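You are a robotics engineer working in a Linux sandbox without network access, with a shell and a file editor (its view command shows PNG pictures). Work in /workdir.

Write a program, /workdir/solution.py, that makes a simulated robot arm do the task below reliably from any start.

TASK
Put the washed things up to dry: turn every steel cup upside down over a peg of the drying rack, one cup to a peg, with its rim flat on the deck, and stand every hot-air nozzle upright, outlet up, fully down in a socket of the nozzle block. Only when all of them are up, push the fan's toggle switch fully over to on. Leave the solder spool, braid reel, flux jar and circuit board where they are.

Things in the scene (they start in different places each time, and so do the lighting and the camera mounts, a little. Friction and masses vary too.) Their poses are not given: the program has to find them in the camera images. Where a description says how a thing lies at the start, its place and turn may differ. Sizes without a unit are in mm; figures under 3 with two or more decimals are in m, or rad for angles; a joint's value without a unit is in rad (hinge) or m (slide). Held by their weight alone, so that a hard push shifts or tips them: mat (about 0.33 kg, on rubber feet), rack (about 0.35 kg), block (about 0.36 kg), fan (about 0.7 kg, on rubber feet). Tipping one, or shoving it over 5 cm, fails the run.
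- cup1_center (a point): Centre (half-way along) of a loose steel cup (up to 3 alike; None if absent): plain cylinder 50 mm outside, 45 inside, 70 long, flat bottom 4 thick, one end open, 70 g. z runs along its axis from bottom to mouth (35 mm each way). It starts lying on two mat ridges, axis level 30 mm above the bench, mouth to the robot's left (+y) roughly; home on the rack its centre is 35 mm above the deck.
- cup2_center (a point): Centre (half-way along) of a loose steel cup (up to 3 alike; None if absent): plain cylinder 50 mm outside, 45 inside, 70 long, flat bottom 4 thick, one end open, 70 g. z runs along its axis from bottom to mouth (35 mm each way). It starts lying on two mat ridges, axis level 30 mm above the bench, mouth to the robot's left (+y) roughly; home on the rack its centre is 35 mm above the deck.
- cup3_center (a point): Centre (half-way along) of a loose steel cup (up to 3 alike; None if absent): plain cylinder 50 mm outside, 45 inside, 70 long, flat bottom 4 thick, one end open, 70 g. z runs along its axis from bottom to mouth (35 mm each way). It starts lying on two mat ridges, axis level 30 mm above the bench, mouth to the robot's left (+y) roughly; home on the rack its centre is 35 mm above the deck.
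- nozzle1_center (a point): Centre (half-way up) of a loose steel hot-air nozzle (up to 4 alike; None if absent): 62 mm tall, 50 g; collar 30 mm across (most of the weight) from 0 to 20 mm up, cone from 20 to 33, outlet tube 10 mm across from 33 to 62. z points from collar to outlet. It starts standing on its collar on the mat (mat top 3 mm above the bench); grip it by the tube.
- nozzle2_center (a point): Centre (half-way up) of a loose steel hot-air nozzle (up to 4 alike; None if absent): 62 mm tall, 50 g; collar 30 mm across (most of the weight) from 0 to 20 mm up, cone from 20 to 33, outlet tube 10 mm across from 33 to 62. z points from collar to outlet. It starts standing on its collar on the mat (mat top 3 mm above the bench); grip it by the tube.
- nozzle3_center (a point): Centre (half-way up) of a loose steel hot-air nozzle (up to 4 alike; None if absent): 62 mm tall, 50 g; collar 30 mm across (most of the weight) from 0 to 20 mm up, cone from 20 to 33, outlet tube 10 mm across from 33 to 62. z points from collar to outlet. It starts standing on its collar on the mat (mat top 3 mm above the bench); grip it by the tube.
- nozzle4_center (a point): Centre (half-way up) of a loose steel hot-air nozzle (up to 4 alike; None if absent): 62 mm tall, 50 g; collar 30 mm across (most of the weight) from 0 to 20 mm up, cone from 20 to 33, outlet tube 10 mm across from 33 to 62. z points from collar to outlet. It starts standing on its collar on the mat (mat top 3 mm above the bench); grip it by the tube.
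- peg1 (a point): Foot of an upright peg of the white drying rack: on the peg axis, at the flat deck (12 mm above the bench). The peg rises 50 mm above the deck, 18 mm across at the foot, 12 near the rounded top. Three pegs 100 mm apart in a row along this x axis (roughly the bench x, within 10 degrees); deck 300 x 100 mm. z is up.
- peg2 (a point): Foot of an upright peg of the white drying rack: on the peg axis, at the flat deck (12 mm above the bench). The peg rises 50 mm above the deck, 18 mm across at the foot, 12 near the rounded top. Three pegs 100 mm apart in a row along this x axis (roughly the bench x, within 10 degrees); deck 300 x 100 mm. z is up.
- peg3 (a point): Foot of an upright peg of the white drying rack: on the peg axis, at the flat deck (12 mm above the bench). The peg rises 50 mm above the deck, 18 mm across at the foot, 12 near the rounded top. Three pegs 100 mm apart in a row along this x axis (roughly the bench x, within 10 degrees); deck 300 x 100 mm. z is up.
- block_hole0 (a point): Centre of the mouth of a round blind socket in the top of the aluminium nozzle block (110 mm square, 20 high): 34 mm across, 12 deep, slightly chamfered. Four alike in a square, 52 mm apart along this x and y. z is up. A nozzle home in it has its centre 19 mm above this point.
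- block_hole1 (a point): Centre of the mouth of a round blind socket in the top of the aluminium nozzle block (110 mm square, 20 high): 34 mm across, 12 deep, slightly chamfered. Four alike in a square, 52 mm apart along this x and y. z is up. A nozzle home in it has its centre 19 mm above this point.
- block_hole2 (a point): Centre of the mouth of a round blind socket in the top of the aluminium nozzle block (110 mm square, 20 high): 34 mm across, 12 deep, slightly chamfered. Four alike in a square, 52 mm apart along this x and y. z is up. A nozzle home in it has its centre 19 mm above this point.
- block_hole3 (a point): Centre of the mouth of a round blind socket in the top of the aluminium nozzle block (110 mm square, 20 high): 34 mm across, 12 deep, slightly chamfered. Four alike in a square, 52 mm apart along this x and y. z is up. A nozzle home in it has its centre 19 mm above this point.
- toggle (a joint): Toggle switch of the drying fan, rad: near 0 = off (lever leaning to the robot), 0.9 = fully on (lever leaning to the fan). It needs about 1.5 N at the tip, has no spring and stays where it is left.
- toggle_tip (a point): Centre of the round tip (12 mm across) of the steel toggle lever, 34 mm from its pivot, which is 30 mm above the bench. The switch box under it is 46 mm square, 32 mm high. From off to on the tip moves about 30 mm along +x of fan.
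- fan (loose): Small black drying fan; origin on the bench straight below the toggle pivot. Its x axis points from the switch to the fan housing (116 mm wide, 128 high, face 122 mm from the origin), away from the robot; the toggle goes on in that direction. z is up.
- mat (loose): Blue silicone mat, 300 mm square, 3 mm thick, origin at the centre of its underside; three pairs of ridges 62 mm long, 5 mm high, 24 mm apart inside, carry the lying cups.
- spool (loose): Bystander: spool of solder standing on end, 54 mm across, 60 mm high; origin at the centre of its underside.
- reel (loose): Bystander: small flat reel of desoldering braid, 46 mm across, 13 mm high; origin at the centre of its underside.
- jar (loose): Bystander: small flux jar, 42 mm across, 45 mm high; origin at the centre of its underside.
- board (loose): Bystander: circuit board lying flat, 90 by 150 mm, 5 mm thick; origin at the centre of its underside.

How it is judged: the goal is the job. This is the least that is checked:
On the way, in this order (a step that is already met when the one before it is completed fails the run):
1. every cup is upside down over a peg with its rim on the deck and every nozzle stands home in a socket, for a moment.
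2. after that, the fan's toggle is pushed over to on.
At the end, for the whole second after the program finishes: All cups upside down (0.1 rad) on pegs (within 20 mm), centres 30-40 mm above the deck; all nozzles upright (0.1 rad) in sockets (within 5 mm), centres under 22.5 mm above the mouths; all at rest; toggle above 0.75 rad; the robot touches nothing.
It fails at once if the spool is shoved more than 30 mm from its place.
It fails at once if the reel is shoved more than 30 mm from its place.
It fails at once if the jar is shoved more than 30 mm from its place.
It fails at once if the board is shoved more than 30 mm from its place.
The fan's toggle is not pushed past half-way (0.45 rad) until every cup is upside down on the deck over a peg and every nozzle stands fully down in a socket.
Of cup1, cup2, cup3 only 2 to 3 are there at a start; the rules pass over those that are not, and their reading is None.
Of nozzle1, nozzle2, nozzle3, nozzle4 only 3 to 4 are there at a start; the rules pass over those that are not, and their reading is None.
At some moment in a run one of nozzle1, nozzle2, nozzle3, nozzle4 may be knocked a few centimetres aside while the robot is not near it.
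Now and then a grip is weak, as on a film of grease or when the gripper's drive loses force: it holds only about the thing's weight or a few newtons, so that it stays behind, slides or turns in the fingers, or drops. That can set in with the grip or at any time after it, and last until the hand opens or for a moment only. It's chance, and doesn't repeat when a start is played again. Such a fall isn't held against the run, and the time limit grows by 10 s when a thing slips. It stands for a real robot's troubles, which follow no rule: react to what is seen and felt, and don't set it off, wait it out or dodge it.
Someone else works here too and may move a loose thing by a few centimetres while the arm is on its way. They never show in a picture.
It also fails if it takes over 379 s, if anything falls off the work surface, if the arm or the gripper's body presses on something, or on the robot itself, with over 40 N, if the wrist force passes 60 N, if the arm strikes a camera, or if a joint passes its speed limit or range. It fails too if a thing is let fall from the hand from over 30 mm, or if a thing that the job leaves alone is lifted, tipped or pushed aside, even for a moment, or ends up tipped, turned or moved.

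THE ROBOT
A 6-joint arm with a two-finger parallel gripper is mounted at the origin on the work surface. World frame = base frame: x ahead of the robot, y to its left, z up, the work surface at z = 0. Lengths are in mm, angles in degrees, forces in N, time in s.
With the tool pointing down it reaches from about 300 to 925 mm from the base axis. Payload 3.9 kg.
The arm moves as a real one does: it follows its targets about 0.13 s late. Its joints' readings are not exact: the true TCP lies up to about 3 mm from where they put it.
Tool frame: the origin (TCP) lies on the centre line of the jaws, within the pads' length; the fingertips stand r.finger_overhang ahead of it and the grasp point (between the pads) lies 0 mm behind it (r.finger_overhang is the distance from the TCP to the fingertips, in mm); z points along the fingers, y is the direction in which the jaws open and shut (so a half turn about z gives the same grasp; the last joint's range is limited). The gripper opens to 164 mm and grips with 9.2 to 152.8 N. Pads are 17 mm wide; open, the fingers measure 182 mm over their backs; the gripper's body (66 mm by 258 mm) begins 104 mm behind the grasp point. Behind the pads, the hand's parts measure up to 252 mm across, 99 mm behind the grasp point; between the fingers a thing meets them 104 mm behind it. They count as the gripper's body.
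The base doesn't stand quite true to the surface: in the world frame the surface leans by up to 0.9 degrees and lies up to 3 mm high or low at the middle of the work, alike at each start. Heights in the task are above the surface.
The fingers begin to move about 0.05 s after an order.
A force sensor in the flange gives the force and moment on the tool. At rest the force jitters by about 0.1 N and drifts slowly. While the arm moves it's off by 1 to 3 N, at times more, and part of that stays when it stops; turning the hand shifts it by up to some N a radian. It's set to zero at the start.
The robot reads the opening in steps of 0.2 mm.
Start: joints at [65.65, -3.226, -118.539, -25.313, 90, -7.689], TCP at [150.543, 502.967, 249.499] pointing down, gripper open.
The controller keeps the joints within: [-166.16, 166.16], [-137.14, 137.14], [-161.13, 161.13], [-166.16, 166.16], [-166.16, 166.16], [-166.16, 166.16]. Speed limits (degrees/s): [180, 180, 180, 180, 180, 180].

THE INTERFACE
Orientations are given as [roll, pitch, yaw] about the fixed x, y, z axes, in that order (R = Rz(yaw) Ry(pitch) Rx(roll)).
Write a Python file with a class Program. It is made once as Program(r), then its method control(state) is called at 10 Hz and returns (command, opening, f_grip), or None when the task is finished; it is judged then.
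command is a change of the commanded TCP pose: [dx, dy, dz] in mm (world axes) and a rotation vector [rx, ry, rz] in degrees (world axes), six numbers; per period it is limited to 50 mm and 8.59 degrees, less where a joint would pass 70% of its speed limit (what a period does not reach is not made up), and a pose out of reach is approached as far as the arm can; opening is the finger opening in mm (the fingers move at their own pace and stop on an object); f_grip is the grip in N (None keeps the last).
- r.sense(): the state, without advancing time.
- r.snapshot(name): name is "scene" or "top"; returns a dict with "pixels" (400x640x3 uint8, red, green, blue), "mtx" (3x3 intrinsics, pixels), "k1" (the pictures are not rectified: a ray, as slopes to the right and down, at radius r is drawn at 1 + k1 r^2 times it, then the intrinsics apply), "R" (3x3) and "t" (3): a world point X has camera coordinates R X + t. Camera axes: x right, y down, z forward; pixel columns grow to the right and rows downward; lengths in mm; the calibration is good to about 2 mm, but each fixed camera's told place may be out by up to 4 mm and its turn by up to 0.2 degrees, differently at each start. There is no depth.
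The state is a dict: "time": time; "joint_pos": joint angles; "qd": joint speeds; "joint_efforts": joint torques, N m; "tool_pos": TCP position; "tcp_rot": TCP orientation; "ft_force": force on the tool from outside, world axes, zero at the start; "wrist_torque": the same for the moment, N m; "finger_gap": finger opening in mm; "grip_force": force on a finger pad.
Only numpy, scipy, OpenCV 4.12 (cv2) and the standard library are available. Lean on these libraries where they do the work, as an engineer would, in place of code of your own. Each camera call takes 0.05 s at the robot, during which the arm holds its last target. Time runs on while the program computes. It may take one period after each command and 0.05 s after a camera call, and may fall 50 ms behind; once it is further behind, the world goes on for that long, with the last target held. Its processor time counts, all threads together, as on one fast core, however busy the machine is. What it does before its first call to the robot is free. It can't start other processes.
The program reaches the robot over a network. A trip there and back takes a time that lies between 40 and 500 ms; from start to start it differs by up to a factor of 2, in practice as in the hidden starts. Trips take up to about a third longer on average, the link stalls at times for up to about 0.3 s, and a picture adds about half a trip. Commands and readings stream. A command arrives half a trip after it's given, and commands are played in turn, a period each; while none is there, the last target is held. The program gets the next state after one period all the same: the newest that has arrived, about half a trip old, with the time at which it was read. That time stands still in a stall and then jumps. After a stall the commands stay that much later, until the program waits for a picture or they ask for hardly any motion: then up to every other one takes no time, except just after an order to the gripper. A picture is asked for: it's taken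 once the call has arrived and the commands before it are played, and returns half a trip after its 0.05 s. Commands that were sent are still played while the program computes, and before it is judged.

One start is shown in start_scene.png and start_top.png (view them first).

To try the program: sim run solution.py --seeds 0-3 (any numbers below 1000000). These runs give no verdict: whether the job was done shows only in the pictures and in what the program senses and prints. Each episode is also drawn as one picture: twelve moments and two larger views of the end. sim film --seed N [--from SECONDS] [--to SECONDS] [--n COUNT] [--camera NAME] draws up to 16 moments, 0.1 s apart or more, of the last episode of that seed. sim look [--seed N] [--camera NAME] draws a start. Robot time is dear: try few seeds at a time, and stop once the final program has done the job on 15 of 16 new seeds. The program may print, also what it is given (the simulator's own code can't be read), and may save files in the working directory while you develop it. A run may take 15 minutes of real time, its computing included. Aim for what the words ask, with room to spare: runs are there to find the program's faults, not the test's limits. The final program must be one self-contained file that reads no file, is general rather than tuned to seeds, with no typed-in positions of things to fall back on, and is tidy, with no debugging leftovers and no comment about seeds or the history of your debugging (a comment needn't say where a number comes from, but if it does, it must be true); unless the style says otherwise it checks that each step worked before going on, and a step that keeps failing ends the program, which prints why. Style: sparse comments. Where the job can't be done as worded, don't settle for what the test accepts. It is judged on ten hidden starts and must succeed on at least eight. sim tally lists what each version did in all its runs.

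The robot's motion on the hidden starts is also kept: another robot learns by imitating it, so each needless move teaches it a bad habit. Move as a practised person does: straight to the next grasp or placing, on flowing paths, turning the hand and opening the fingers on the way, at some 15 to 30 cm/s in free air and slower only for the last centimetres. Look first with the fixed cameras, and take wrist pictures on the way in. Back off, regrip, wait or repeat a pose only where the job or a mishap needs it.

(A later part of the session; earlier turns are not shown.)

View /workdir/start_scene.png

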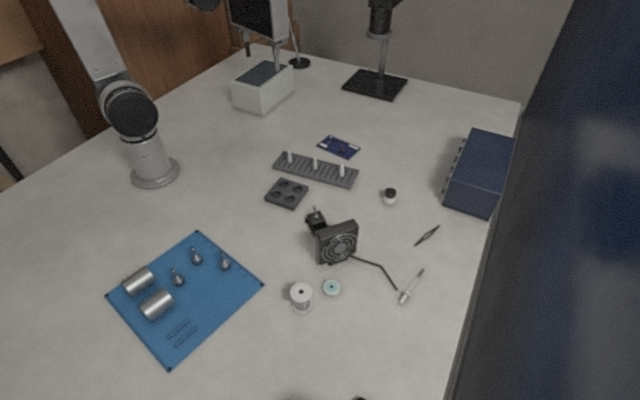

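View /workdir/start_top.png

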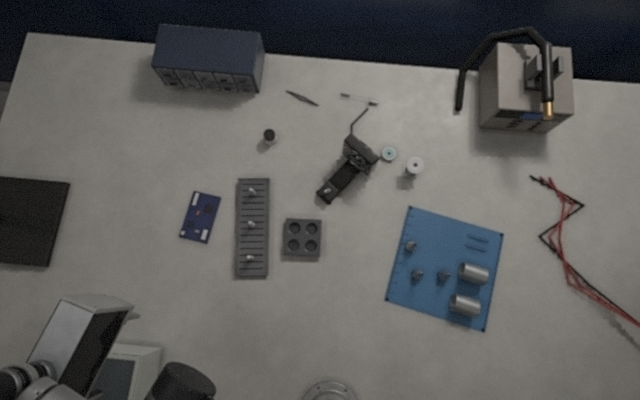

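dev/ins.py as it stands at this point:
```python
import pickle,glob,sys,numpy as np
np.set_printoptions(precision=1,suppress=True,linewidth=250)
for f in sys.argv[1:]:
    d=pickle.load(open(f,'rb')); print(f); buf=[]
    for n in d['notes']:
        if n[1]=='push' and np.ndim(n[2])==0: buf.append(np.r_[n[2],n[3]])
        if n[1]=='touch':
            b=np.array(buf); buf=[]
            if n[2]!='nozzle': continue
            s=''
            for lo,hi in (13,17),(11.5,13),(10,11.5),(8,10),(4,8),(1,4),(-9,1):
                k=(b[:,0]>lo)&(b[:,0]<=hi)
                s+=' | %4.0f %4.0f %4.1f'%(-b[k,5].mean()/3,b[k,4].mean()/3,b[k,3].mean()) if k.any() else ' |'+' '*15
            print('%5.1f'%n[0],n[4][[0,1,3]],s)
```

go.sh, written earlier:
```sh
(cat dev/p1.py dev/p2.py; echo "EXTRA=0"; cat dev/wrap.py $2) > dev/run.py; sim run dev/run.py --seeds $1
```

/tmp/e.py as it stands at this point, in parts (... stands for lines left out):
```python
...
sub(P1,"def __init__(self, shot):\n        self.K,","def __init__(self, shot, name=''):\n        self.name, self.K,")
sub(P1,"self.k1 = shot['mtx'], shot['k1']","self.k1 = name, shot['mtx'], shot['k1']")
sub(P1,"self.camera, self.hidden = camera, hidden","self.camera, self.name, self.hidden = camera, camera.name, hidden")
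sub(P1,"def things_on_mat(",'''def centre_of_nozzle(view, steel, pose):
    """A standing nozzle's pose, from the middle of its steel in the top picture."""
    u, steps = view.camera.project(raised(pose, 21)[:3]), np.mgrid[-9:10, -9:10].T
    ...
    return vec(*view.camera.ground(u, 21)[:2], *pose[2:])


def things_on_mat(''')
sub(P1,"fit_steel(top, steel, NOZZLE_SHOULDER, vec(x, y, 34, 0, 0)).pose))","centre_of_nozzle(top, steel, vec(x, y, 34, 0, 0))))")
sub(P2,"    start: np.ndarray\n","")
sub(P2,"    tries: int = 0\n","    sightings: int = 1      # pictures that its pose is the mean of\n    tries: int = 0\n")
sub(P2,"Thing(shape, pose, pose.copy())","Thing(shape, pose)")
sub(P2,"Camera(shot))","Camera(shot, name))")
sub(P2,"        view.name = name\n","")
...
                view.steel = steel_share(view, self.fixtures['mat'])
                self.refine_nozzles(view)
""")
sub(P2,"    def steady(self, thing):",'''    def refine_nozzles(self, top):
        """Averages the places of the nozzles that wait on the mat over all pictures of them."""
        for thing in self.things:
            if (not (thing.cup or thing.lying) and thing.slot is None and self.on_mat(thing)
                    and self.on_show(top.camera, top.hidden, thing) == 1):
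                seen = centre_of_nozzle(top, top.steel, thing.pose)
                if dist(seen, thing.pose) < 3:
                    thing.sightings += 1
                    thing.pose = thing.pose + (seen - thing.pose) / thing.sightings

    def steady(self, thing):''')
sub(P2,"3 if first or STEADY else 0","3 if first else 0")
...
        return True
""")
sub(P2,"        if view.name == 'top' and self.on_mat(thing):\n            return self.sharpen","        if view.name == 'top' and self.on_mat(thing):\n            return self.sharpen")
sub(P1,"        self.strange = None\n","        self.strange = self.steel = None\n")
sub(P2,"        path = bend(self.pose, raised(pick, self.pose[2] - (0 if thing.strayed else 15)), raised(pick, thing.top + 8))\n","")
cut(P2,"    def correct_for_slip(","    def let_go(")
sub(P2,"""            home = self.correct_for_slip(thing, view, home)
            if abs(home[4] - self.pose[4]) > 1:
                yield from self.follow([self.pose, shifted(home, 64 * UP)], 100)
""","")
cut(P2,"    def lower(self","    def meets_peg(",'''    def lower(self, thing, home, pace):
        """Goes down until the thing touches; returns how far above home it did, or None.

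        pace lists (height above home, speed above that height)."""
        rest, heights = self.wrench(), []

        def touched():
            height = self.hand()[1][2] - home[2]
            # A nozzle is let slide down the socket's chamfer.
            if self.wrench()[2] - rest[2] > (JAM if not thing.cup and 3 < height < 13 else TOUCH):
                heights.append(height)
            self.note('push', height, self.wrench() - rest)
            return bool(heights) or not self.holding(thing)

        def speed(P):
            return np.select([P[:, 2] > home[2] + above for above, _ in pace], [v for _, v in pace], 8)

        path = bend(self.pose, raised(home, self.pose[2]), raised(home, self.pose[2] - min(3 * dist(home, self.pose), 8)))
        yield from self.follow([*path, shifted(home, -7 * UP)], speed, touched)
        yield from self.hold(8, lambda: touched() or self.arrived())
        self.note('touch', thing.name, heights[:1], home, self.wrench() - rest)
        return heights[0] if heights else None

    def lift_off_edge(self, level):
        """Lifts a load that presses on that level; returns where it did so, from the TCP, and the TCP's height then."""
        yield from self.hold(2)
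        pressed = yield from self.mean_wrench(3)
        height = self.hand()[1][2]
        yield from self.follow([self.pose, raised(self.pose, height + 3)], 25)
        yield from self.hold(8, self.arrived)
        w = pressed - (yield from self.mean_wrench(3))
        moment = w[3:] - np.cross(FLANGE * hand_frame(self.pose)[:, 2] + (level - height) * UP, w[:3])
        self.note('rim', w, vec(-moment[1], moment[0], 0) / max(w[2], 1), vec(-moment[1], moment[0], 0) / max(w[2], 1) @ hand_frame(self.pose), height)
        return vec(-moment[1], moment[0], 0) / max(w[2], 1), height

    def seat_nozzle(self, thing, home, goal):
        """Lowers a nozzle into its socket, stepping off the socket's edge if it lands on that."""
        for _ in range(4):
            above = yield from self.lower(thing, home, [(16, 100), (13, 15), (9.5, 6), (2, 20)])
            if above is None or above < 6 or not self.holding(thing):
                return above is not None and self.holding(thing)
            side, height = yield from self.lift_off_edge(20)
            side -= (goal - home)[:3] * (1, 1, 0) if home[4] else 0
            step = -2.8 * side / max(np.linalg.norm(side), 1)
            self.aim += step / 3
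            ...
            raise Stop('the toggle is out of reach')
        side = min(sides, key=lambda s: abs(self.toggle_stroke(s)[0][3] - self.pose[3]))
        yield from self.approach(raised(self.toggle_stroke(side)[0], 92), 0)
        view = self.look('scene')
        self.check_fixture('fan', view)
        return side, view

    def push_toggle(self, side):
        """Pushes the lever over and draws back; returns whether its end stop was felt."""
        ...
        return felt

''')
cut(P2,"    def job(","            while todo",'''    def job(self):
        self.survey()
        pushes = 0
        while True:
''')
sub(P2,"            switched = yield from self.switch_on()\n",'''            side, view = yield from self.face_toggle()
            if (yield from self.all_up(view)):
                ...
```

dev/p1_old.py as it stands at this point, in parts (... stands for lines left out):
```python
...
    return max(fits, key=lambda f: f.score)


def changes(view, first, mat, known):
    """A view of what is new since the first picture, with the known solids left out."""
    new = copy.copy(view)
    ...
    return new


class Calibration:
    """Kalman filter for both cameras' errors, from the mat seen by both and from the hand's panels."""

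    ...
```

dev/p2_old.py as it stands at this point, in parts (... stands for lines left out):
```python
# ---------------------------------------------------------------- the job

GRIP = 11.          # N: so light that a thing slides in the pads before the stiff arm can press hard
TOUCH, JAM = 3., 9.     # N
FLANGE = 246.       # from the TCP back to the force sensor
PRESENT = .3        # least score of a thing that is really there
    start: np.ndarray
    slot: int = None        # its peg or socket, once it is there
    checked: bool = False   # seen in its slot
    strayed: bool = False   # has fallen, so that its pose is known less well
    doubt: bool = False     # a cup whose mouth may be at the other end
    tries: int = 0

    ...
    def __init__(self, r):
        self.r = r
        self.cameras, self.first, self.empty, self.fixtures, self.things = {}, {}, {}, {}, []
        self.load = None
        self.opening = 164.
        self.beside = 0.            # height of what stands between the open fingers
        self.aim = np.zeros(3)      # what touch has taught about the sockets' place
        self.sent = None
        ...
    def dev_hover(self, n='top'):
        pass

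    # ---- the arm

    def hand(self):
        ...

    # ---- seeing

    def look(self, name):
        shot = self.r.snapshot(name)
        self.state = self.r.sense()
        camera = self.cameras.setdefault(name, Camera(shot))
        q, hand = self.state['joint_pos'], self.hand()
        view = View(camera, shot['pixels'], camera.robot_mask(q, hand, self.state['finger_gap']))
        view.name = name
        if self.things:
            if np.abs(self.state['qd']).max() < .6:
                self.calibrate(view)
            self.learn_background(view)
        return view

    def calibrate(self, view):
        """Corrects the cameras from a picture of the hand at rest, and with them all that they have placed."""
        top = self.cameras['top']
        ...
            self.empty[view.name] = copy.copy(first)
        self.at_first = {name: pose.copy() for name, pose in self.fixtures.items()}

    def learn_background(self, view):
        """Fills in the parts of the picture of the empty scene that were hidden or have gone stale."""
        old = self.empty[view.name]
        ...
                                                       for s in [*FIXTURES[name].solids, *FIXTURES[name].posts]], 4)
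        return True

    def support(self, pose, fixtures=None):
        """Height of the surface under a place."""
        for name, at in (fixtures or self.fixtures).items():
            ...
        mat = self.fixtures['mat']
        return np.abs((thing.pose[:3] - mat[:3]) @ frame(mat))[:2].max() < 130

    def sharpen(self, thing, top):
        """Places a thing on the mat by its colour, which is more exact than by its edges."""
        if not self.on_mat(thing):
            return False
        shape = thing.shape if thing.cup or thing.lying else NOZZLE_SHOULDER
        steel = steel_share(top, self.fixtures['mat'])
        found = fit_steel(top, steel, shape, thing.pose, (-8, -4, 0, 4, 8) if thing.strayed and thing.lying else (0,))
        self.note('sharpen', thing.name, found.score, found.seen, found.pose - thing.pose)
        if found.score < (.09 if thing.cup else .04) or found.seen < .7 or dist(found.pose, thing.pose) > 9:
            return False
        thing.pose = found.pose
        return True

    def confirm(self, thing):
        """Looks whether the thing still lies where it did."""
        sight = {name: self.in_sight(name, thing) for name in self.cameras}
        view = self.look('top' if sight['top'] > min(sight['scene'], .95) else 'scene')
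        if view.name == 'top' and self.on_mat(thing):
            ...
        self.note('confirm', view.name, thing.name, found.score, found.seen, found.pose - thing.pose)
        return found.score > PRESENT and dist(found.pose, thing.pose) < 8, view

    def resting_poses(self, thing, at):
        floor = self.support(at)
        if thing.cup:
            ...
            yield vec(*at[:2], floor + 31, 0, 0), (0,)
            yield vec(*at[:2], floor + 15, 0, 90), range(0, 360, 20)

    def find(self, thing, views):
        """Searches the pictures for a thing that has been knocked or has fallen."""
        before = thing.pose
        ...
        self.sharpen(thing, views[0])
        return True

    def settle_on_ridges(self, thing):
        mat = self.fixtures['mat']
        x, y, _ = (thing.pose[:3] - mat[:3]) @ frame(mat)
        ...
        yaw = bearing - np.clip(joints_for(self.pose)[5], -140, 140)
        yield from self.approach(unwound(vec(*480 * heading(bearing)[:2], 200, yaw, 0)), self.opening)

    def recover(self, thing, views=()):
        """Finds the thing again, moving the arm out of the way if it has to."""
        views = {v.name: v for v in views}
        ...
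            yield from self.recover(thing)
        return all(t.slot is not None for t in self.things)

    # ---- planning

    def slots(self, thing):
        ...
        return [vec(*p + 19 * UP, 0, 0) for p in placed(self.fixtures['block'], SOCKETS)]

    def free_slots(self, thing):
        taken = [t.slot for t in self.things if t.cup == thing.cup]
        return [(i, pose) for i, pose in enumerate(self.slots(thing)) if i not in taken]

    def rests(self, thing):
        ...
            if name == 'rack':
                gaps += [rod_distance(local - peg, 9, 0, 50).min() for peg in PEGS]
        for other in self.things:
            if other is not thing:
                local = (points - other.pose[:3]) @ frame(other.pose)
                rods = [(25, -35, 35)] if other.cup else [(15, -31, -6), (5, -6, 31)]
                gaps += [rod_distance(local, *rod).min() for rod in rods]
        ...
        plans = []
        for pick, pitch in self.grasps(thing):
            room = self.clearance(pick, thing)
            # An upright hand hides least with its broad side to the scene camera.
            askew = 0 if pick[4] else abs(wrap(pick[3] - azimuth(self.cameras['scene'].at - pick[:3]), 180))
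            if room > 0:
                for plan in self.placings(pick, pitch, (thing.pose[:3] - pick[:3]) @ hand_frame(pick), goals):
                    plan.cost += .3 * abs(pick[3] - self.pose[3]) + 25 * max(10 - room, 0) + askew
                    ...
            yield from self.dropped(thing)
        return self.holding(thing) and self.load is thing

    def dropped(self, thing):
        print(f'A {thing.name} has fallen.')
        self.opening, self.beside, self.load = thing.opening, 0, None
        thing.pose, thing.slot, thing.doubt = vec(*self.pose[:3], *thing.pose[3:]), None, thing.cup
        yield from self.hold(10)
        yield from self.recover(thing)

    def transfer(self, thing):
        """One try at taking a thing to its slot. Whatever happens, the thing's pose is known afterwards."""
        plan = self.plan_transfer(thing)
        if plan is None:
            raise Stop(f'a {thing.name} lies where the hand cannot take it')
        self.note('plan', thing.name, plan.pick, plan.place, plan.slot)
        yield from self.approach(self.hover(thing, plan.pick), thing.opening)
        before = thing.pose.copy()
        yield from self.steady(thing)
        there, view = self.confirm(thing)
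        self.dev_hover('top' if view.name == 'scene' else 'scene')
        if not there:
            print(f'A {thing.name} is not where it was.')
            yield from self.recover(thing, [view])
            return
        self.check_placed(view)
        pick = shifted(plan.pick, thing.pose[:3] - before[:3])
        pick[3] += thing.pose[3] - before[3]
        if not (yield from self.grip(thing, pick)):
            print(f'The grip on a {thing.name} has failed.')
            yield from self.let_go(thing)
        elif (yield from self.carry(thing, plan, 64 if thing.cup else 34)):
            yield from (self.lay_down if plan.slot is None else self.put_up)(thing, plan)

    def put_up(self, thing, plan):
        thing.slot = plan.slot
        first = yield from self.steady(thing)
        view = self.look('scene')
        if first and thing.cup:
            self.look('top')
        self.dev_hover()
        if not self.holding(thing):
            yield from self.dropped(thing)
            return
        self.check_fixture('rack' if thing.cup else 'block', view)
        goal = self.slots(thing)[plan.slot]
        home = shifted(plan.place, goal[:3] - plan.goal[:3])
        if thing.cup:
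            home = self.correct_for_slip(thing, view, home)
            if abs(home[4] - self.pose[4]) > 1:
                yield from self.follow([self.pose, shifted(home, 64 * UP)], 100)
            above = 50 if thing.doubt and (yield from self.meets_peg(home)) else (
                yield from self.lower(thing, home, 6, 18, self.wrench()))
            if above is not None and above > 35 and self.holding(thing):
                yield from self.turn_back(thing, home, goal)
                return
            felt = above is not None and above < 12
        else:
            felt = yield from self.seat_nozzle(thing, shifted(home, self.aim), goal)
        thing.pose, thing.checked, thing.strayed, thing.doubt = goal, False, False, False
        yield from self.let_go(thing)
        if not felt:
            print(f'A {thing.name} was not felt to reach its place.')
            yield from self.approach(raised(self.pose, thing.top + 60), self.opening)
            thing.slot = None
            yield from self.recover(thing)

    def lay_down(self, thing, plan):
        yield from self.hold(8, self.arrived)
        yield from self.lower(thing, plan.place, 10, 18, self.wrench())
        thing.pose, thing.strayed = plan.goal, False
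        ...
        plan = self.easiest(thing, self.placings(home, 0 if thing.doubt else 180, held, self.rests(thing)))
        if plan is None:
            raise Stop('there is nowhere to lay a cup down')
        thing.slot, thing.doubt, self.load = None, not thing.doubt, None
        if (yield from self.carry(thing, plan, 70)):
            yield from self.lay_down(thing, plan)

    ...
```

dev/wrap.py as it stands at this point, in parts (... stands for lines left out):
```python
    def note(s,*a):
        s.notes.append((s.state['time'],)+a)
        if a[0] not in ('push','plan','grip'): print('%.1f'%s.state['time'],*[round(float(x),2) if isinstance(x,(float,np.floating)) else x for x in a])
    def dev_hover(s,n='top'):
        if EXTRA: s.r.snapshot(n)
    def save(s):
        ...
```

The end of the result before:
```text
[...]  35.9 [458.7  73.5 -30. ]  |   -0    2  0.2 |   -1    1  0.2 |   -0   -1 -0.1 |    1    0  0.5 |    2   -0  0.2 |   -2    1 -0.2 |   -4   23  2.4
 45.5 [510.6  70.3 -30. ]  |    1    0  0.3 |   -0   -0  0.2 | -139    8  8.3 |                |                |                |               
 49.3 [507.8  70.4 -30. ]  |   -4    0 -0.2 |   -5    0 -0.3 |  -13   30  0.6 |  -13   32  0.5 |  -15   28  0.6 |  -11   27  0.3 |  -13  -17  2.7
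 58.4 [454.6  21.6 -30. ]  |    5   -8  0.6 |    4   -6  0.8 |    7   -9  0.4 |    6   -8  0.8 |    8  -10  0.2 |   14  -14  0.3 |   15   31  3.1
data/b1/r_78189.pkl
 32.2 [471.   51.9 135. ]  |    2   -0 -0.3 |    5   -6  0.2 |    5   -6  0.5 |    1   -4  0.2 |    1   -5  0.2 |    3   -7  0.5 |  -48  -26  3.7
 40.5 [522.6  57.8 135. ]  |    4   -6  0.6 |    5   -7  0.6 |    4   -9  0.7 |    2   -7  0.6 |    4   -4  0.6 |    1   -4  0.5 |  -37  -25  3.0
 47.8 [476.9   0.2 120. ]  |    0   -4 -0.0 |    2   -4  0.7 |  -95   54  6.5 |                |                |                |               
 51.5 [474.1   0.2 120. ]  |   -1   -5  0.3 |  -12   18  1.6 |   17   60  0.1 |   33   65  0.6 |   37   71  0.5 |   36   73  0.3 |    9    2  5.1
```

```bash
cd /workdir; cat > /tmp/e.py <<'E'
exec(open('dev/ed.py').read())
# ---- p1
sub(P1,"        self.strange = self.steel = None\n","        self.strange = self.steel = self.new = None\n")
cut(P1,"def changes(","class Calibration",'''def changes(view, old):
    """A view of only what is new since an older picture; on the mat, of all steel."""
    new = copy.copy(view)
    share, on = view.steel
    ratio = np.log((view.grey + .1) / (old.grey + .1))
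    # Broad changes are the arm's shadow.
    light = cv2.resize(cv2.medianBlur((128 + 100 * ratio[::2, ::2]).clip(0, 255).astype(np.uint8), 25), (640, 400))
    light = (light.astype(np.float32) - 128) / 100
    plain = (old.hidden | on) == 0
    new.strange = np.where(plain, np.abs(ratio - light) / .3 + np.abs(view.blue - old.blue) / .25, 1.5 * share).clip(0, 1)
    new.slopes = view.slopes - old.slopes * (plain * np.exp(light))[..., None]
    return new


''')
cut(P1,"def centre_of_nozzle(","def things_on_mat(",'''def centre_of_nozzle(view, share, pose):
    """A standing nozzle's pose, from the middle of its steel in the top picture."""
    u, steps = view.camera.project(raised(pose, 21)[:3]), np.mgrid[-9:10, -9:10].T
    for _ in range(3):
        weight = (sample(share, u + steps) - .1).clip(1e-6) * (7.5 - np.linalg.norm(steps, axis=-1)).clip(0, 1)
        u = u + np.tensordot(weight, steps) / weight.sum()
    return vec(*view.camera.ground(u, 21)[:2], *pose[2:])


''')
sub(P1,"centre_of_nozzle(top, steel, vec","centre_of_nozzle(top, share, vec")
# ---- p2
sub(P2,"    strayed: bool = False   # has fallen, so that its pose is known less well\n","    lost: bool = False      # not at its pose\n    strayed: bool = False   # has fallen, so that its pose is known less well\n")
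sub(P2,"    sightings: int = 1      # pictures that its pose is the mean of\n","    sightings: int = 1      # top pictures that its pose is the mean of\n")
sub(P2,"TOUCH, JAM = 3., 9.     # N","TOUCH = 3.          # N")
sub(P2,"        self.load = None\n        self.opening = 164.","        self.load = None\n        self.ruled_out = []         # outlines that were taken for a thing and were none\n        self.opening = 164.")
cut(P2,"    def look(self","    def calibrate(",'''    def look(self, name):
        shot = self.r.snapshot(name)
        self.state = self.r.sense()
        camera = self.cameras.setdefault(name, Camera(shot, name))
        q, hand = self.state['joint_pos'], self.hand()
        view = View(camera, shot['pixels'], camera.robot_mask(q, hand, self.state['finger_gap']))
        if self.things:
            if np.abs(self.state['qd']).max() < .6:
                self.calibrate(view)
            self.inspect(view)
        return view

''')
cut(P2,"    def refine_nozzles(","    def steady(")
cut(P2,"    def learn_background(","    def support(",'''    def known(self, camera, but=None, grow=1):
        return camera.mask([s for t in self.things if t is not but and not t.lost for s in t.solids()], grow)

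    @staticmethod
    def on_show(camera, hidden, thing):
        return unhidden(hidden, outline(camera, thing.shape, thing.pose)[0]).mean()

    def in_sight(self, name, thing):
        camera = self.cameras[name]
        hidden = camera.robot_mask(joints_for(self.pose), (hand_frame(self.pose), self.pose[:3]), self.opening)
        return self.on_show(camera, hidden | self.known(camera, thing), thing)

    def inspect(self, view):
        """Follows the fixtures, notes which things are missing, and keeps the picture of the empty scene fresh."""
        covered, old = view.hidden | self.known(view.camera, grow=2), self.empty[view.name]
        for name in self.fixtures:
            self.follow_fixture(name, view, covered)
        view.steel = steel_share(view, self.fixtures['mat'])
        view.new = changes(view, old)
        unseen = []
        for thing in self.things:
            if not (thing is self.load or thing.checked or thing.lost):
                shows = self.shows(thing, view)
                if shows is None:
                    unseen.append(thing)
                elif shows:
                    thing.checked = thing.slot is not None
                else:
                    print(f'A {thing.name} does not show where it should be.')
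                    thing.lost = True
        if not any(t.lost for t in self.things) and (self.load is None or self.holding(self.load)):
            keep = view.hidden | self.known(view.camera, grow=3) | view.camera.mask(
                [turned((0, 140), (60, 140), at=t.pose) for t in unseen])
            old.grey, old.blue, old.slopes = (cv2.copyTo(a, keep, b.copy()) for a, b in (
                (old.grey, view.grey), (old.blue, view.blue), (old.slopes, view.slopes)))
            old.hidden = old.hidden & keep

    def shows(self, thing, view):
        """Whether the thing is at its pose; None if the picture cannot tell."""
        new = copy.copy(view.new)
        new.hidden = view.hidden | self.known(view.camera, thing)
        if self.on_show(view.camera, new.hidden, thing) < .75:
            return None
        if view.name == 'top' and self.on_mat(thing):
            return self.sharpen(thing, view)
        if thing.slot is None:
            here, near = (search([new], thing.shape, thing.pose, grid(span, 1.5)) for span in (4.5, 15))
            self.note('waiting', view.name, thing.name, here.score, near.score, here.seen, here.pose - thing.pose)
            return here.score > max(.8 * PRESENT, near.score - .08)
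        here, near = (search([new], thing.shape, thing.pose, grid(span, 2)) for span in (12 if thing.cup else 2, 20))
        self.note('placed', view.name, thing.name, thing.slot, here.score, near.score, here.seen, here.pose - thing.pose)
        if thing.cup:
            thing.pose = here.pose
        return here.score > max(.6 * PRESENT, near.score - .15)

    def follow_fixture(self, name, view, hidden):
        """Updates the pose of a fixture, and of what is on it."""
        pose = self.fixtures[name]

        def seek(near, reach, turns):
            return track(self.first[view.name], self.at_first[name], view, hidden, near, FIXTURES[name].solids[0], reach, turns)

        found = seek(pose, 6, (0,))
        self.note('fixture', name, view.name, found.score, found.seen, found.pose - pose)
        if found.seen < .4:
            return
        if found.score < .72 or dist(found.pose, pose) > 4:
            far = seek(pose, 60, range(-15, 16, 3))
            found = far if far.score > found.score + .05 and far.seen > .35 else found
        if found.score < .45 or dist(found.pose, pose) < (.5 if found.seen > .6 else 2.5) and found.pose[3] == pose[3]:
            return
        moved = self.fixtures[name] = seek(found.pose, 4, np.arange(-2, 2.1, .5) if name != 'mat' else np.arange(-1, 1.1, .5)).pose
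        self.note('moved', name, view.name, found.score, found.seen, moved - pose)
        if dist(moved, pose) > 8:
            print(f'The {name} has been moved.')
        for thing in self.things:
            if self.support(thing.pose, {name: pose}) and thing is not self.load:
                thing.pose = vec(*placed(moved, (thing.pose[:3] - pose[:3]) @ frame(pose)),
                                 thing.pose[3] + moved[3] - pose[3], thing.pose[4])

''')
cut(P2,"    def sharpen(","    def resting_poses(",'''    def sharpen(self, thing, top):
        """Places a thing on the mat by its colour, which is more exact than by its edges."""
        share = top.steel[0] * (1 - self.known(top.camera, thing))
        shape = thing.shape if thing.cup or thing.lying else NOZZLE_SHOULDER
        found = fit_steel(top, (share, top.steel[1]), shape, thing.pose, range(-8, 9, 4) if thing.strayed and thing.lying else (0,))
        self.note('sharpen', thing.name, found.score, found.seen, found.pose - thing.pose)
        if found.score < (.09 if thing.cup else .04) or dist(found.pose, thing.pose) > 9:
            return False
        if shape is NOZZLE_SHOULDER:
            centre = centre_of_nozzle(top, share, found.pose)
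            thing.sightings = thing.sightings + 1 if dist(centre, thing.pose) < 2.5 else 1
            found.pose = thing.pose + (centre - thing.pose) / thing.sightings
        thing.pose = found.pose
        return True

''')
cut(P2,"    def find(self","    def settle_on_ridges(",'''    def candidates(self, thing, views, reach):
        """Fits of the thing to the likeliest new spots in the pictures, their scores lowered by what is unlikely."""
        size, z = (5, 30) if thing.cup else (2.5, 22)
        total = count = 0
        for view in views:
            free = (1 - view.hidden).astype(np.float32)
            strange, X = plan_view(view.camera, cv2.GaussianBlur(view.strange * free, (0, 0), size), z, 5)
            total, count = total + strange, count + plan_view(view.camera, free, z, 5)[0]
        weight = total / (count + .5) / (1 + (np.linalg.norm(X - thing.pose[:3], axis=-1) / (1.5 * reach)) ** 2)
        peaks = weight == maximum_filter(weight, 9)
        for at in X[peaks][np.argsort(-weight[peaks])[:3]]:
            for pose, turns in self.resting_poses(thing, at):
                rough = search(views, thing.shape, pose, grid(21, 3.5), turns).pose
                rough[2] += self.support(rough) - self.support(at)
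                found = fit(views, thing.shape, rough, 4, 9 if pose[4] == 90 else 0, 3)
                toppled = (pose[4] == 90) != thing.lying and not thing.strayed
                found.score *= min(1, found.seen / .45)
                found.score -= .06 * min(dist(found.pose, thing.pose) / reach, 1.7) ** 2 + .06 * toppled
                yield found

    def find(self, thing, views):
        """Searches the pictures for a lost thing."""
        new = [copy.copy(view.new) for view in views]
        for view in new:
            rest = 1 - (self.known(view.camera, grow=2) | view.camera.mask(self.ruled_out))
            view.strange, view.slopes = view.strange * rest, view.slopes * rest[..., None]
        fits = list(self.candidates(thing, new, 300 if thing.strayed else 130))
        best = max(fits, key=lambda f: f.score)
        self.note('find', thing.name, [(round(float(f.score), 2), round(float(f.seen), 2), f.pose) for f in sorted(fits, key=lambda f: -f.score)[:3]])
        for slot, pose in self.free_slots(thing):
            if dist(pose, thing.pose) < 45:
                home = search(new, thing.shape, pose, grid(10 if thing.cup else 2, 1))
                self.note('home', home.score, home.seen)
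                if home.score > max(.6 * PRESENT, best.score - (.02 if dist(best.pose, pose) < 40 else .1)):
                    thing.pose, thing.slot, thing.checked, thing.lost = home.pose, slot, True, False
                    return
        if best.score < PRESENT:
            return
        old, thing.pose, thing.slot, thing.lost = thing.pose, best.pose, None, False
        if thing.cup:
            if thing.lying and abs(wrap(best.pose[3] - old[3])) > 90:
                thing.pose = flipped(best.pose)
            self.settle_on_ridges(thing)
            thing.doubt |= not (thing.lying and 45 < old[4] < 135 and abs(wrap(thing.pose[3] - old[3])) < 35
                                and dist(thing.pose, old) < 70)
        thing.strayed = thing.lying != thing.cup or not self.on_mat(thing) or thing.doubt
        thing.sightings = 0
        for view in views:
            if view.name == 'top' and self.on_show(view.camera, view.hidden, thing) > .9:
                if not (self.on_mat(thing) and self.sharpen(thing, view)):
                    thing.sightings = 1
        self.note('found', thing.pose, thing.slot, thing.strayed, thing.doubt, thing.sightings)

    def find_lost(self, views=()):
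        """Looks for all lost things with both cameras, from where the arm is."""
        if any(t.lost for t in self.things):
            views = {v.name: v for v in views}
            views = [views.get(name) or self.look(name) for name in ('top', 'scene')]
            for thing in self.things:
                if thing.lost:
                    self.find(thing, views)

''')
cut(P2,"    def recover(","    # ---- planning",'''    def recover(self, thing):
        """Finds a lost thing, moving the arm out of the way if it has to."""
        self.find_lost()
        for aside in -45, 60:
            if thing.lost:
                yield from self.stand_aside(thing.pose, aside)
                self.find_lost()
        if thing.lost:
            raise Stop(f'a {thing.name} is lost')

    def all_up(self, view):
        """Makes sure that every thing has been seen in its slot."""
        views = [view]
        if not all(t.checked for t in self.things):
            views.append(self.look('top'))
        if not all(t.checked or t.lost for t in self.things):
            yield from self.stand_aside(self.fixtures['block'], -45)
            views = [self.look('scene'), self.look('top')]
        for thing in self.things:
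            thing.lost = not thing.checked
        self.find_lost(views)
        return all(t.checked for t in self.things)

''')
sub(P2,"for t in self.things if t.cup == thing.cup]\n        return [(i, pose)","for t in self.things if t.cup == thing.cup and t is not thing]\n        return [(i, pose)")
sub(P2,"            if other is not thing:\n","            if other is not thing and not other.lost:\n")
cut(P2,"            # An upright hand hides","            if room > 0",'''            # An upright hand hides least with its broad side to the scene camera. But where only that
            # camera has seen the thing, the jaws shut along its line of sight, in which it measures worst.
            facing = azimuth(self.cameras['scene'].at - pick[:3]) + (0 if thing.sightings else 90)
            askew = 0 if pick[4] else abs(wrap(pick[3] - facing, 180))
''')
cut(P2,"    def lower(self","    def meets_peg(",'''    def lower(self, thing, home, pace):
        """Goes down until the thing touches; returns how far above home it did, and the wrench then.

        pace lists (height above home, speed above that height)."""
        rest, touches = self.wrench(), []

        def touched():
            self.note('push', self.hand()[1][2] - home[2], self.wrench() - rest)
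            if self.wrench()[2] - rest[2] > TOUCH:
                touches.append((self.hand()[1][2] - home[2], self.wrench() - rest))
            return bool(touches) or not self.holding(thing)

        def speed(P):
            return np.select([P[:, 2] > home[2] + above for above, _ in pace], [v for _, v in pace], 8)

        path = bend(self.pose, raised(home, self.pose[2]), raised(home, self.pose[2] - min(3 * dist(home, self.pose), 8)))
        yield from self.follow([*path, shifted(home, -7 * UP)], speed, touched)
        yield from self.hold(8, lambda: touched() or self.arrived())
        self.note('touch', thing.name, touches and touches[0][0], home, self.wrench() - rest)
        return touches[0] if touches and self.holding(thing) else (None, None)

    def seat_nozzle(self, thing, home):
        """Lowers a nozzle into its socket, stepping off the socket's edge if it lands on that."""
        for _ in range(4):
            rest = self.wrench()
            above, _ = yield from self.lower(thing, home, [(15, 100), (11.3, 16), (10.2, 4.5), (1.5, 25)])
            if above is None or above < 6:
                return above is not None
            yield from self.hold(2)
            # The nozzle would swivel in the pads, so the edge pushes it towards the socket's middle.
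            w, lever = self.wrench() - rest, FLANGE * hand_frame(self.pose)[:, 2]
            push = vec(w[4] + lever[0] * w[2], lever[1] * w[2] - w[3], 0) / lever[2]
            step = 3 * push / max(np.linalg.norm(push), .01)
            self.note('rim', w, step, self.pose[2] - home[2])
            self.aim += step / 4
            # It has also slid up in the pads, by about as much as the hand went on.
            lifted = shifted(self.pose, 3.5 * UP)
            home = shifted(home, step - max(home[2] + above - self.pose[2] - 1, 0) * UP)
            yield from self.follow([self.pose, lifted, raised(home, lifted[2])], 25)
            yield from self.hold(8, self.arrived)
        return False

''')
sub(P2,"above, _ = yield from self.lower(thing, home, [(15","above = yield from self.lower(thing, home, [(15")
sub(P2,"how far above home it did, and the wrench then.","how far above home it did, or None.")
sub(P2,"touches.append((self.hand()[1][2] - home[2], self.wrench() - rest))","touches.append(self.hand()[1][2] - home[2])")
sub(P2,"touches and touches[0][0]","touches and touches[0]")
sub(P2,"else (None, None)","else None")
cut(P2,"    def dropped(","    def lay_down(",'''    def dropped(self, thing):
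        print(f'A {thing.name} has fallen.')
        self.opening, self.beside, self.load = thing.opening, 0, None
        thing.pose, thing.slot = vec(*self.pose[:2], 30, *thing.pose[3:]), None
        thing.lost, thing.strayed, thing.doubt = True, True, thing.cup
        yield from self.hold(10)

    def transfer(self, thing):
        """One try at taking a thing to its slot."""
        plan = self.plan_transfer(thing)
        if plan is None:
            if not thing.strayed:
                raise Stop(f'a {thing.name} lies where the hand cannot take it')
            print(f'What looks like a {thing.name} lies where the hand cannot take it.')
            self.rule_out(thing)
            return
        self.note('plan', thing.name, plan.pick, plan.place, plan.slot)
        yield from self.approach(self.hover(thing, plan.pick), thing.opening)
        yield from self.steady(thing)
        before = thing.pose.copy()
        view = self.look('top' if self.in_sight('top', thing) > min(self.in_sight('scene', thing), .95) else 'scene')
        missed = thing.lost
        self.find_lost([view])
        if thing.lost or missed and (dist(thing.pose, before) > 8 or thing.pose[4] != before[4]) or dist(thing.pose, before) > 12:
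            return
        pick = shifted(plan.pick, thing.pose[:3] - before[:3])
        pick[3] += wrap(thing.pose[3] - before[3], 180) if thing.lying else 0
        if not (yield from self.grip(thing, pick)):
            print(f'The grip on a {thing.name} has failed.')
            yield from self.let_go(thing)
            thing.lost = True
        elif (yield from self.carry(thing, plan, 64 if thing.cup else 34)):
            yield from (self.lay_down if plan.slot is None else self.put_up)(thing, plan)

    def rule_out(self, thing):
        self.ruled_out += thing.solids()
        thing.lost = True

    def put_up(self, thing, plan):
        first = yield from self.steady(thing)
        views = [self.look('scene')]
        if first and thing.cup or any(not t.sightings and t is not thing and t.slot is None for t in self.things):
            views.append(self.look('top'))
        if not self.holding(thing):
            yield from self.dropped(thing)
            return
        self.find_lost(views)
        goal = self.slots(thing)[plan.slot]
        home = shifted(plan.place, goal[:3] - plan.goal[:3])
        if thing.cup:
            above = 50 if thing.doubt and (yield from self.meets_peg(home)) else (
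                yield from self.lower(thing, home, [(6, 100), (1, 18)]))
            if above is not None and above > 35:
                yield from self.turn_back(thing, home, goal)
                return
            felt = above is not None and above < 12
        else:
            felt = yield from self.seat_nozzle(thing, shifted(home, self.aim))
        thing.pose, thing.slot, thing.strayed, thing.doubt = goal, plan.slot, False, False
        yield from self.let_go(thing)
        if not felt:
            print(f'A {thing.name} was not felt to reach its place.')
            yield from self.approach(raised(self.pose, thing.top + 50), self.opening)
            thing.lost = thing.strayed = True

''')
sub(P2,"        thing.slot, thing.doubt, self.load = None, not thing.doubt, None","        thing.doubt, self.load = not thing.doubt, None")
sub(P2,"""        view = self.look('scene')
        self.check_fixture('fan', view)
        return side, view
""","""        for thing in self.things:
            thing.checked &= self.in_sight('scene', thing) < .8
        return side, self.look('scene')
""")
cut(P2,"            while todo","            side, view",'''            while todo := [t for t in self.things if t.slot is None or t.lost]:
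                thing = min(todo, key=lambda t: (not t.lost, t.tries == 0, not t.cup, dist(t.pose, self.pose)))
                thing.tries += 1
                if thing.tries > 12:
                    raise Stop(f'a {thing.name} cannot be put up')
                yield from (self.recover if thing.lost else self.transfer)(thing)
''')
E
python3 /tmp/e.py; sed -i 's/def dev_hover.*/def dev_hover(s): pass/; /if EXTRA/d' dev/wrap.py; python3 - <<'E'
exec(open('/workdir/dev/ed.py').read())
import os; os.chdir('/workdir')
cut(P2,"    def dev_hover(","    # ---- the arm")
E
bash dev/go.sh 10-13 > /tmp/o.txt; grep -v "fixture\|calib\|sharpen\|waiting" /tmp/o.txt | cut -c1-220; python3 dev/ins.py data/r_*
```

```text
seed 10: ran (78.99 s, 2.53 s of it while the program computed)
  peaks (forces smoothed over 0.04 s; joint_speed as a share of its limit): {'wrist_N': 23.69, 'joint_speed': 0.48}; upsets: ['nozzle2 knocked at 20.8 s']
  printed:
    11.1 moved mat scene 0.87 1.0 [0.99 0.26 0.   0.   0.  ]
    11.1 moved rack scene 0.74 0.93 [ 0.39 -0.78  0.    0.    0.  ]
    13.4 touch cup 2.73 [458.31 213.6   47.76  89.9   45.  ] [   -1.35     0.49     8.35 -1558.19   367.63  -314.94]
    17.2 moved rack top 0.92 0.92 [-0.38  0.52  0.    0.    0.  ]
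    17.2 placed top cup 0 0.51 0.51 1.0 [4. 8. 0. 0. 0.]
    22.0 moved mat scene 0.82 1.0 [1.01 0.01 0.   0.   0.  ]
    22.0 moved rack scene 0.7 0.79 [ 0.29 -0.95  0.    0.    0.  ]
    A nozzle does not show where it should be.
    22.7 find nozzle [(0.41, 1.0, array([ 525. , -179.8,   34. ,    0. ,    0. ])), (0.22, 1.0, array([ 513.6 , -169.1 ,   18.  ,  139.25,   90.  ])), (0.05, 1.0, array([ 498.9, -433.1,   31. ,    0. ,    0. ]))]
    22.7 found [ 523.58 -180.03   34.      0.      0.  ] None False False 1
    24.5 touch cup 2.2 [557.63 204.38  47.76  89.9   45.  ] [   -1.71     0.73     7.48 -1453.18   380.14  -337.75]
    28.3 moved rack top 0.88 0.8 [-0.17  1.04  0.    0.    0.  ]
    28.3 placed top cup 1 0.55 0.55 1.0 [-2. -2.  0.  0.  0.]
    33.1 moved mat scene 0.85 0.99 [ 2.23 -0.31  0.    0.5   0.  ]
    33.1 moved rack scene 0.68 0.63 [-0.2  -0.79  0.    0.    0.  ]
    34.9 touch cup 0.72 [656.87 195.91  47.76  89.9   45.  ] [  -2.16    0.66    5.18 -958.33  212.64 -291.85]
    38.4 placed scene cup 2 0.35 0.35 1.0 [ 4. -4.  0.  0.  0.]
    45.2 touch nozzle [] [503.1   27.19  66.   135.     0.  ] [  0.18   0.87   1.52  43.4  -70.84  26.72]
    A nozzle was not felt to reach its place.
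    47.2 find nozzle [(0.57, 0.6, array([507.9,  21. ,  51. ,   0. ,   0. ])), (0.57, 0.47, array([497.9 ,  34.3 ,  35.  , 126.75,  90.  ])), (0.57, 0.47, array([497.9 ,  34.3 ,  35.  , 126.75,  90.  ]))]
    47.2 home 0.58 0.6
    55.1 touch nozzle -0.31 [555.06  29.03  66.   135.     0.  ] [ -1.73  -0.06   7.12 -23.91 448.76 -20.9 ]
    57.6 placed scene nozzle 3 0.49 0.49 1.0 [0. 2. 0. 0. 0.]
    63.1 touch nozzle -0.46 [504.91 -24.75  66.   120.     0.  ] [  -1.42   -0.54    5.42 -109.09  369.7    -5.12]
    65.5 placed scene nozzle 0 0.58 0.58 1.0 [0. 2. 0. 0. 0.]
    71.1 touch nozzle -0.54 [556.88 -22.93  66.   120.     0.  ] [ -0.45   0.3    4.8  112.12  63.08  -1.56]
    73.3 placed scene nozzle 2 0.47 0.47 0.9 [-2.  2.  0.  0.  0.]
    73.3 placed scene nozzle 3 0.58 0.58 1.0 [0. 2. 0. 0. 0.]
    73.3 placed scene nozzle 0 0.54 0.55 1.0 [0. 2. 0. 0. 0.]
    73.3 placed scene nozzle 1 0.53 0.53 0.95 [0. 2. 0. 0. 0.]
    76.2 toggle True [  68.  514.  542.  424.  108.   43.  -54. -139. -190. -230. -304. -381. -515. -565.  389.]
    /workdir/data/r_46397.pkl slow [(0.0, 0.61), (10.8, 0.27), (21.5, 0.55), (32.5, 0.22), (41.6, 0.16), (46.2, 0.47), (48.8, 0.14), (72.8, 0.16)]
seed 11: ran (66.35 s, 1.58 s of it while the program computed)
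  peaks (forces smoothed over 0.04 s; joint_speed as a share of its limit): {'wrist_N': 23.46, 'joint_speed': 0.49}; upsets: ['nozzle4 knocked at 25.4 s']
  printed:
    11.5 moved mat scene 0.91 0.99 [-1.38  1.    0.    0.    0.  ]
    11.5 moved rack scene 0.87 0.94 [-0.27 -0.56  0.    0.    0.  ]
    12.0 moved rack top 0.93 0.62 [0.22 0.87 0.   0.   0.  ]
    13.6 touch cup 1.52 [361.29 385.03  47.76  48.79  45.  ] [   -3.07    -0.56    13.24 -1993.29  2064.41  -167.8 ]
    18.3 moved fan top 0.82 1.0 [-0.31 -0.7   0.    0.    0.  ]
    18.3 placed top cup 0 0.56 0.56 1.0 [ 0. -4.  0.  0.  0.]
    A cup has stayed behind.
    21.8 moved rack scene 0.87 0.78 [-0.01 -1.66  0.    0.    0.  ]
    21.8 moved fan scene 0.78 1.0 [0.24 0.38 0.   0.   0.  ]
    A nozzle does not show where it should be.
    28.0 find nozzle [(0.43, 1.0, array([ 522.8, -283.7,   34. ,    0. ,    0. ])), (0.28, 1.0, array([ 366.2, -442.5,   15. ,  123. ,   90. ])), (0.27, 1.0, array([ 426.6, -506.1,   31. ,    0. ,    0. ]))]
    28.0 found [ 523.51 -285.43   34.      0.      0.  ] None False False 1
    30.1 touch cup -0.22 [560.52 365.94  47.76  48.79  45.  ] [   -1.54     0.11    10.75 -1402.51  1762.    -180.41]
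    34.1 placed scene cup 2 0.61 0.61 1.0 [ 4. -6.  0.  0.  0.]
    38.1 moved fan scene 0.84 1.0 [0.14 0.43 0.   0.   0.  ]
    40.4 touch nozzle -0.74 [458.64  73.38  66.   -30.     0.  ] [ -1.41   1.13   8.92 271.39 374.66  -3.38]
    43.2 placed scene nozzle 1 0.56 0.56 1.0 [0. 2. 0. 0. 0.]
    49.0 touch nozzle -0.83 [510.54  70.2   66.   -30.     0.  ] [ -0.61   1.26   8.9  261.73 227.72   4.34]
    51.9 placed scene nozzle 3 0.58 0.58 1.0 [-2.  2.  0.  0.  0.]
    56.8 touch nozzle 10.63 [455.47  21.48  66.   -30.     0.  ] [   0.58   -0.9     4.73 -157.88  -59.53    9.53]
    57.0 rim [   0.27   -0.71    0.66 -100.43  -38.99    6.31] [ 1.09 -2.8  -0.  ] 4.14
    59.0 touch nozzle 4.37 [456.55  18.68  60.51 -30.     0.  ] [ -3.18   1.22  19.05 509.9  877.22  -4.67]
    61.1 placed scene nozzle 1 0.53 0.56 1.0 [0. 2. 0. 0. 0.]
    61.1 placed scene nozzle 3 0.6 0.6 1.0 [-2.  2.  0.  0.  0.]
    61.1 placed scene nozzle 0 0.53 0.54 1.0 [-2.  0.  0.  0.  0.]
    63.7 toggle True [ -17.   -8.  256.  444.  209.  118.    1.  -89. -153. -216. -295. -359. -428. -441.   43.]
    /workdir/data/r_54526.pkl slow [(0.0, 0.64), (11.1, 0.28), (27.2, 0.42)]
seed 12: ran (91.57 s, 1.86 s of it while the program computed)
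  peaks (forces smoothed over 0.04 s; joint_speed as a share of its limit): {'wrist_N': 26.37, 'joint_speed': 0.45}; upsets: ['nozzle2 knocked at 14.6 s']
  printed:
    14.1 touch cup -1.68 [406.46 268.19  47.76  80.97  45.  ] [   -2.43     0.93     8.71 -1607.57   742.05  -559.22]
    18.2 placed top cup 0 0.66 0.66 1.0 [ 4. 10.  0.  0.  0.]
    A nozzle does not show where it should be.
    A nozzle does not show where it should be.
    18.7 find nozzle [(0.51, 1.0, array([ 472.2, -176.7,   34. ,    0. ,    0. ])), (0.5, 1.0, array([ 426.3, -174.8,   34. ,    0. ,    0. ])), (0.41, 1.0, array([ 452.7, -178.9,   18. ,  183. ,   90. ]))]
    18.7 found [ 471.03 -174.03   34.      0.      0.  ] None False False 1
    18.7 find nozzle [(0.5, 1.0, array([ 426.3, -174.8,   34. ,    0. ,    0. ])), (0.33, 1.0, array([ 412.  , -162.9 ,   18.  ,  137.75,   90.  ])), (0.19, 0.39, array([ 166.9 , -402.5 ,   15.  ,   88.75,   90.  ]))]
    18.7 found [ 427.84 -171.98   34.      0.      0.  ] None False False 1
    25.9 touch cup 0.63 [506.43 274.12  47.76  80.97  45.  ] [  -0.81    1.28    3.63 -595.31  278.07 -212.47]
    30.3 placed top cup 1 0.66 0.66 1.0 [2. 0. 0. 0. 0.]
    37.5 touch cup -0.04 [606.25 280.22  47.76  80.97  45.  ] [  -1.06    0.93    4.99 -708.77  326.78 -172.33]
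    41.2 placed scene cup 2 0.42 0.42 1.0 [ 6. -8.  0.  0.  0.]
    46.5 touch nozzle 11.52 [559.55 154.59  66.   120.     0.  ] [ -1.54   0.9    6.55 104.01 339.98 -11.49]
    46.6 rim [ -3.42   1.05  12.59 180.1  788.76 -13.36] [-2.92  0.67 -0.  ] 6.67
    48.3 touch nozzle 13.6 [556.62 155.25  62.15 120.     0.  ] [ -2.41   1.94   8.21 321.25 593.37 -51.9 ]
    48.5 rim [ -3.25   2.85  12.28 574.23 925.52 -39.24] [-2.55  1.58 -0.  ] 10.17
    50.8 touch nozzle 4.81 [554.08 156.83  59.72 120.     0.  ] [  -4.62   -2.55   14.95 -675.99 1116.27  -16.11]
    53.7 moved block scene 0.95 0.84 [-1.47 -0.26  0.    0.5   0.  ]
    53.7 placed scene nozzle 1 0.47 0.47 1.0 [0. 2. 0. 0. 0.]
    59.8 touch nozzle -0.49 [608.48 156.01  66.   120.     0.  ] [ -0.49  -0.03   6.2  -41.16 401.13   0.66]
    62.7 moved block scene 0.89 0.69 [-0.12 -0.5   0.    0.    0.  ]
    62.7 placed scene nozzle 3 0.39 0.43 1.0 [0. 2. 0. 0. 0.]
    68.7 touch nozzle -0.73 [557.74 102.17  66.   120.     0.  ] [  -0.57   -1.      7.63 -265.14  400.7     4.87]
    72.3 placed scene nozzle 0 0.46 0.52 0.81 [-2.  2.  0.  0.  0.]
    78.8 touch nozzle -0.38 [609.72 103.53  66.   -30.     0.  ] [ -2.     0.24   6.33 116.72 414.23   1.22]
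    84.0 placed top nozzle 2 0.59 0.65 1.0 [ 2. -2.  0.  0.  0.]
    88.8 toggle True [ -23.  -42.  -14.  356.   71.    9.  -65. -166. -209. -269. -308. -364. -472. -559.  772.]
    /workdir/data/r_111619.pkl slow [(0.0, 0.62), (11.1, 0.2), (17.7, 0.64)]
seed 13: ran (59.74 s, 1.52 s of it while the program computed)
  peaks (forces smoothed over 0.04 s; joint_speed as a share of its limit): {'wrist_N': 22.02, 'joint_speed': 0.52}; upsets: ['rack was moved 32 mm at 2.8 s', 'nozzle2 knocked at 54.0 s']
  printed:
    6.0 moved rack top 0.89 1.0 [-17.52 -27.56   0.     0.     0.  ]
    The rack has been moved.
    11.2 moved mat scene 0.93 1.0 [-0.72  0.04  0.    0.    0.  ]
    11.2 moved rack scene 0.65 0.99 [1.17 0.74 0.   0.   0.  ]
    11.9 moved rack top 0.7 0.68 [-0.48  2.48  0.   -1.    0.  ]
    13.8 touch cup 1.8 [462.25 181.4   47.76  82.88  45.  ] [   -1.4      0.2      8.71 -1604.59   639.98  -347.35]
    17.6 moved rack top 0.85 0.89 [-0.73 -2.88  0.    1.    0.  ]
    17.6 placed top cup 1 0.75 0.75 1.0 [6. 6. 0. 0. 0.]
    22.5 moved rack scene 0.72 0.76 [ 0.7 -0.3  0.   0.   0. ]
    24.3 touch cup 1.16 [561.76 168.64  47.76  82.88  45.  ] [   -2.24    -0.31    10.18 -1819.87   857.31  -386.75]
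    27.6 placed scene cup 2 0.49 0.5 1.0 [  4. -12.   0.   0.   0.]
    33.2 touch nozzle -0.51 [470.97  51.89  66.   135.     0.  ] [ -0.81   0.14   4.79 -74.11 259.22  16.2 ]
    39.1 placed scene nozzle 1 0.44 0.51 1.0 [0. 2. 0. 0. 0.]
    41.4 touch nozzle -0.73 [522.64  57.78  66.   135.     0.  ] [ -1.84  -0.37   9.5  -94.05 440.21   5.28]
    44.1 placed scene nozzle 3 0.58 0.58 1.0 [0. 2. 0. 0. 0.]
    48.6 touch nozzle 11.01 [476.86   0.22  66.   120.     0.  ] [ -1.08   0.31   5.66 101.11 238.03  14.75]
    48.8 rim [ -3.3    1.55  16.6  421.68 842.81  -4.07] [-2.68  1.34 -0.  ] 6.61
    51.1 touch nozzle 0.59 [474.18   1.57  62.6  120.     0.  ] [  -0.11    0.07    4.96 -112.56  105.72   14.13]
    54.4 placed scene nozzle 0 0.53 0.54 0.95 [0. 2. 0. 0. 0.]
    57.1 toggle True [  22. 1048.  807.  535.  301.  104.   25.  -93. -148. -173. -272. -300. -430. -553.  728.]
    /workdir/data/r_78189.pkl slow [(0.0, 0.61), (5.5, 0.24), (10.8, 0.46)]
seed 10 drawn, picture: /workdir/pics/film_47_10.png
seed 11 drawn, picture: /workdir/pics/film_47_11.png
seed 12 drawn, picture: /workdir/pics/film_47_12.png
seed 13 drawn, picture: /workdir/pics/film_47_13.png
4 run
data/r_111619.pkl
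 46.5 [559.5 154.6 120. ]  |    0    4 -0.2 |  -68   23  4.0 |                |                |                |                |               
 48.3 [556.6 155.3 120. ]  |  -57   21  1.7 |                |                |                |                |                |               
 50.8 [554.1 156.8 120. ]  |  -45    9 -1.3 |  -80   12 -2.9 |  -95    3 -2.6 | -104    1 -2.0 | -236 -111  6.5 |                |               
 59.8 [608.5 156.  120. ]  |  -13   -7  0.2 |   -7    1  0.1 |  -12   10  0.7 |   11   33  0.6 |   11   42  0.8 |    5   46  0.7 |  -85    3  4.3
 68.7 [557.7 102.2 120. ]  |   -5  -10  0.0 |   -8   -9  0.5 |   -0  -11  0.5 |   41   -5  0.2 |   48   -7  0.5 |   70   -3  0.1 |  -34  -42  3.9
 78.8 [609.7 103.5 -30. ]  |   -4   -1 -0.3 |   -8   -3 -0.4 |   -2   -2 -0.2 |    3   -5 -0.1 |    1   -0 -0.2 |   -1   -5 -0.6 |  -67   17  2.9
data/r_46397.pkl
 45.2 [503.1  27.2 135. ]  |    7   -3 -0.2 |    4   -2  0.0 |    4   -1  0.2 |   -3   -5  0.4 |    5   -2  0.2 |   10   -2  0.3 |   11    1  1.3
 55.1 [555.1  29.  135. ]  |    0   -6 -0.3 |   -4   -5 -0.3 |   -1   -6 -0.1 |   -0   -7  0.1 |   -4   -4  0.1 |    1   -5 -0.1 |  -99   -7  5.0
 63.1 [504.9 -24.7 120. ]  |   -5    2 -0.4 |   -1    2  0.2 |    1   -0  0.0 |    0   -1  0.2 |    3    1  0.1 |   -5    2 -0.0 |  -65  -19  2.7
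 71.1 [556.9 -22.9 120. ]  |   -8    0 -0.3 |   -7   -1 -0.0 |  -10    0 -0.1 |   -5   -2  0.4 |   -7   -1  0.1 |   -4   -3 -0.1 |  -10   17  2.6
data/r_54526.pkl
 40.4 [458.6  73.4 -30. ]  |    0   -3 -0.2 |    3   -3  0.0 |   -1   -4 -0.1 |   -0   -3  0.2 |    0   -5  0.2 |   -1   -4 -0.1 |  -64   44  4.4
 49.0 [510.5  70.2 -30. ]  |   -2   -3 -0.4 |   -1   -6  0.0 |    3  -18  0.3 |   11  -24 -0.1 |   18  -29  0.5 |   29  -28 -0.1 |  -10   22  4.2
 56.8 [455.5  21.5 -30. ]  |   -0  -10  0.3 |    1   -8  0.4 |   13  -32  3.1 |                |                |                |               
 59.0 [456.6  18.7 -30. ]  |   -2    4  0.2 |   -0    8  0.5 |   -2    8  1.4 |    2    6  1.0 | -145   88  9.7 |                |               
data/r_78189.pkl
 33.2 [471.   51.9 135. ]  |    3    1 -0.5 |    2    2  0.1 |    2    0  0.3 |   -1    5  0.4 |   -1    5 -0.3 |    0    4 -0.2 |  -42  -12  2.5
 41.4 [522.6  57.8 135. ]  |    3   -1 -0.1 |    5   -5  0.3 |    3   -2  0.6 |    5   -3  0.9 |    1   -5  0.3 |    5   -2  0.4 |  -72  -18  4.9
 48.6 [476.9   0.2 120. ]  |   -2   -6  0.0 |   -2   -3  0.3 |  -65   26  4.4 |                |                |                |               
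 51.1 [474.2   1.6 120. ]  |    6    2  0.2 |    8   -0  0.4 |   18   21  0.7 |    4   38  0.7 |    7   33  1.0 |    6   27  0.5 |  -35  -38  5.0
```

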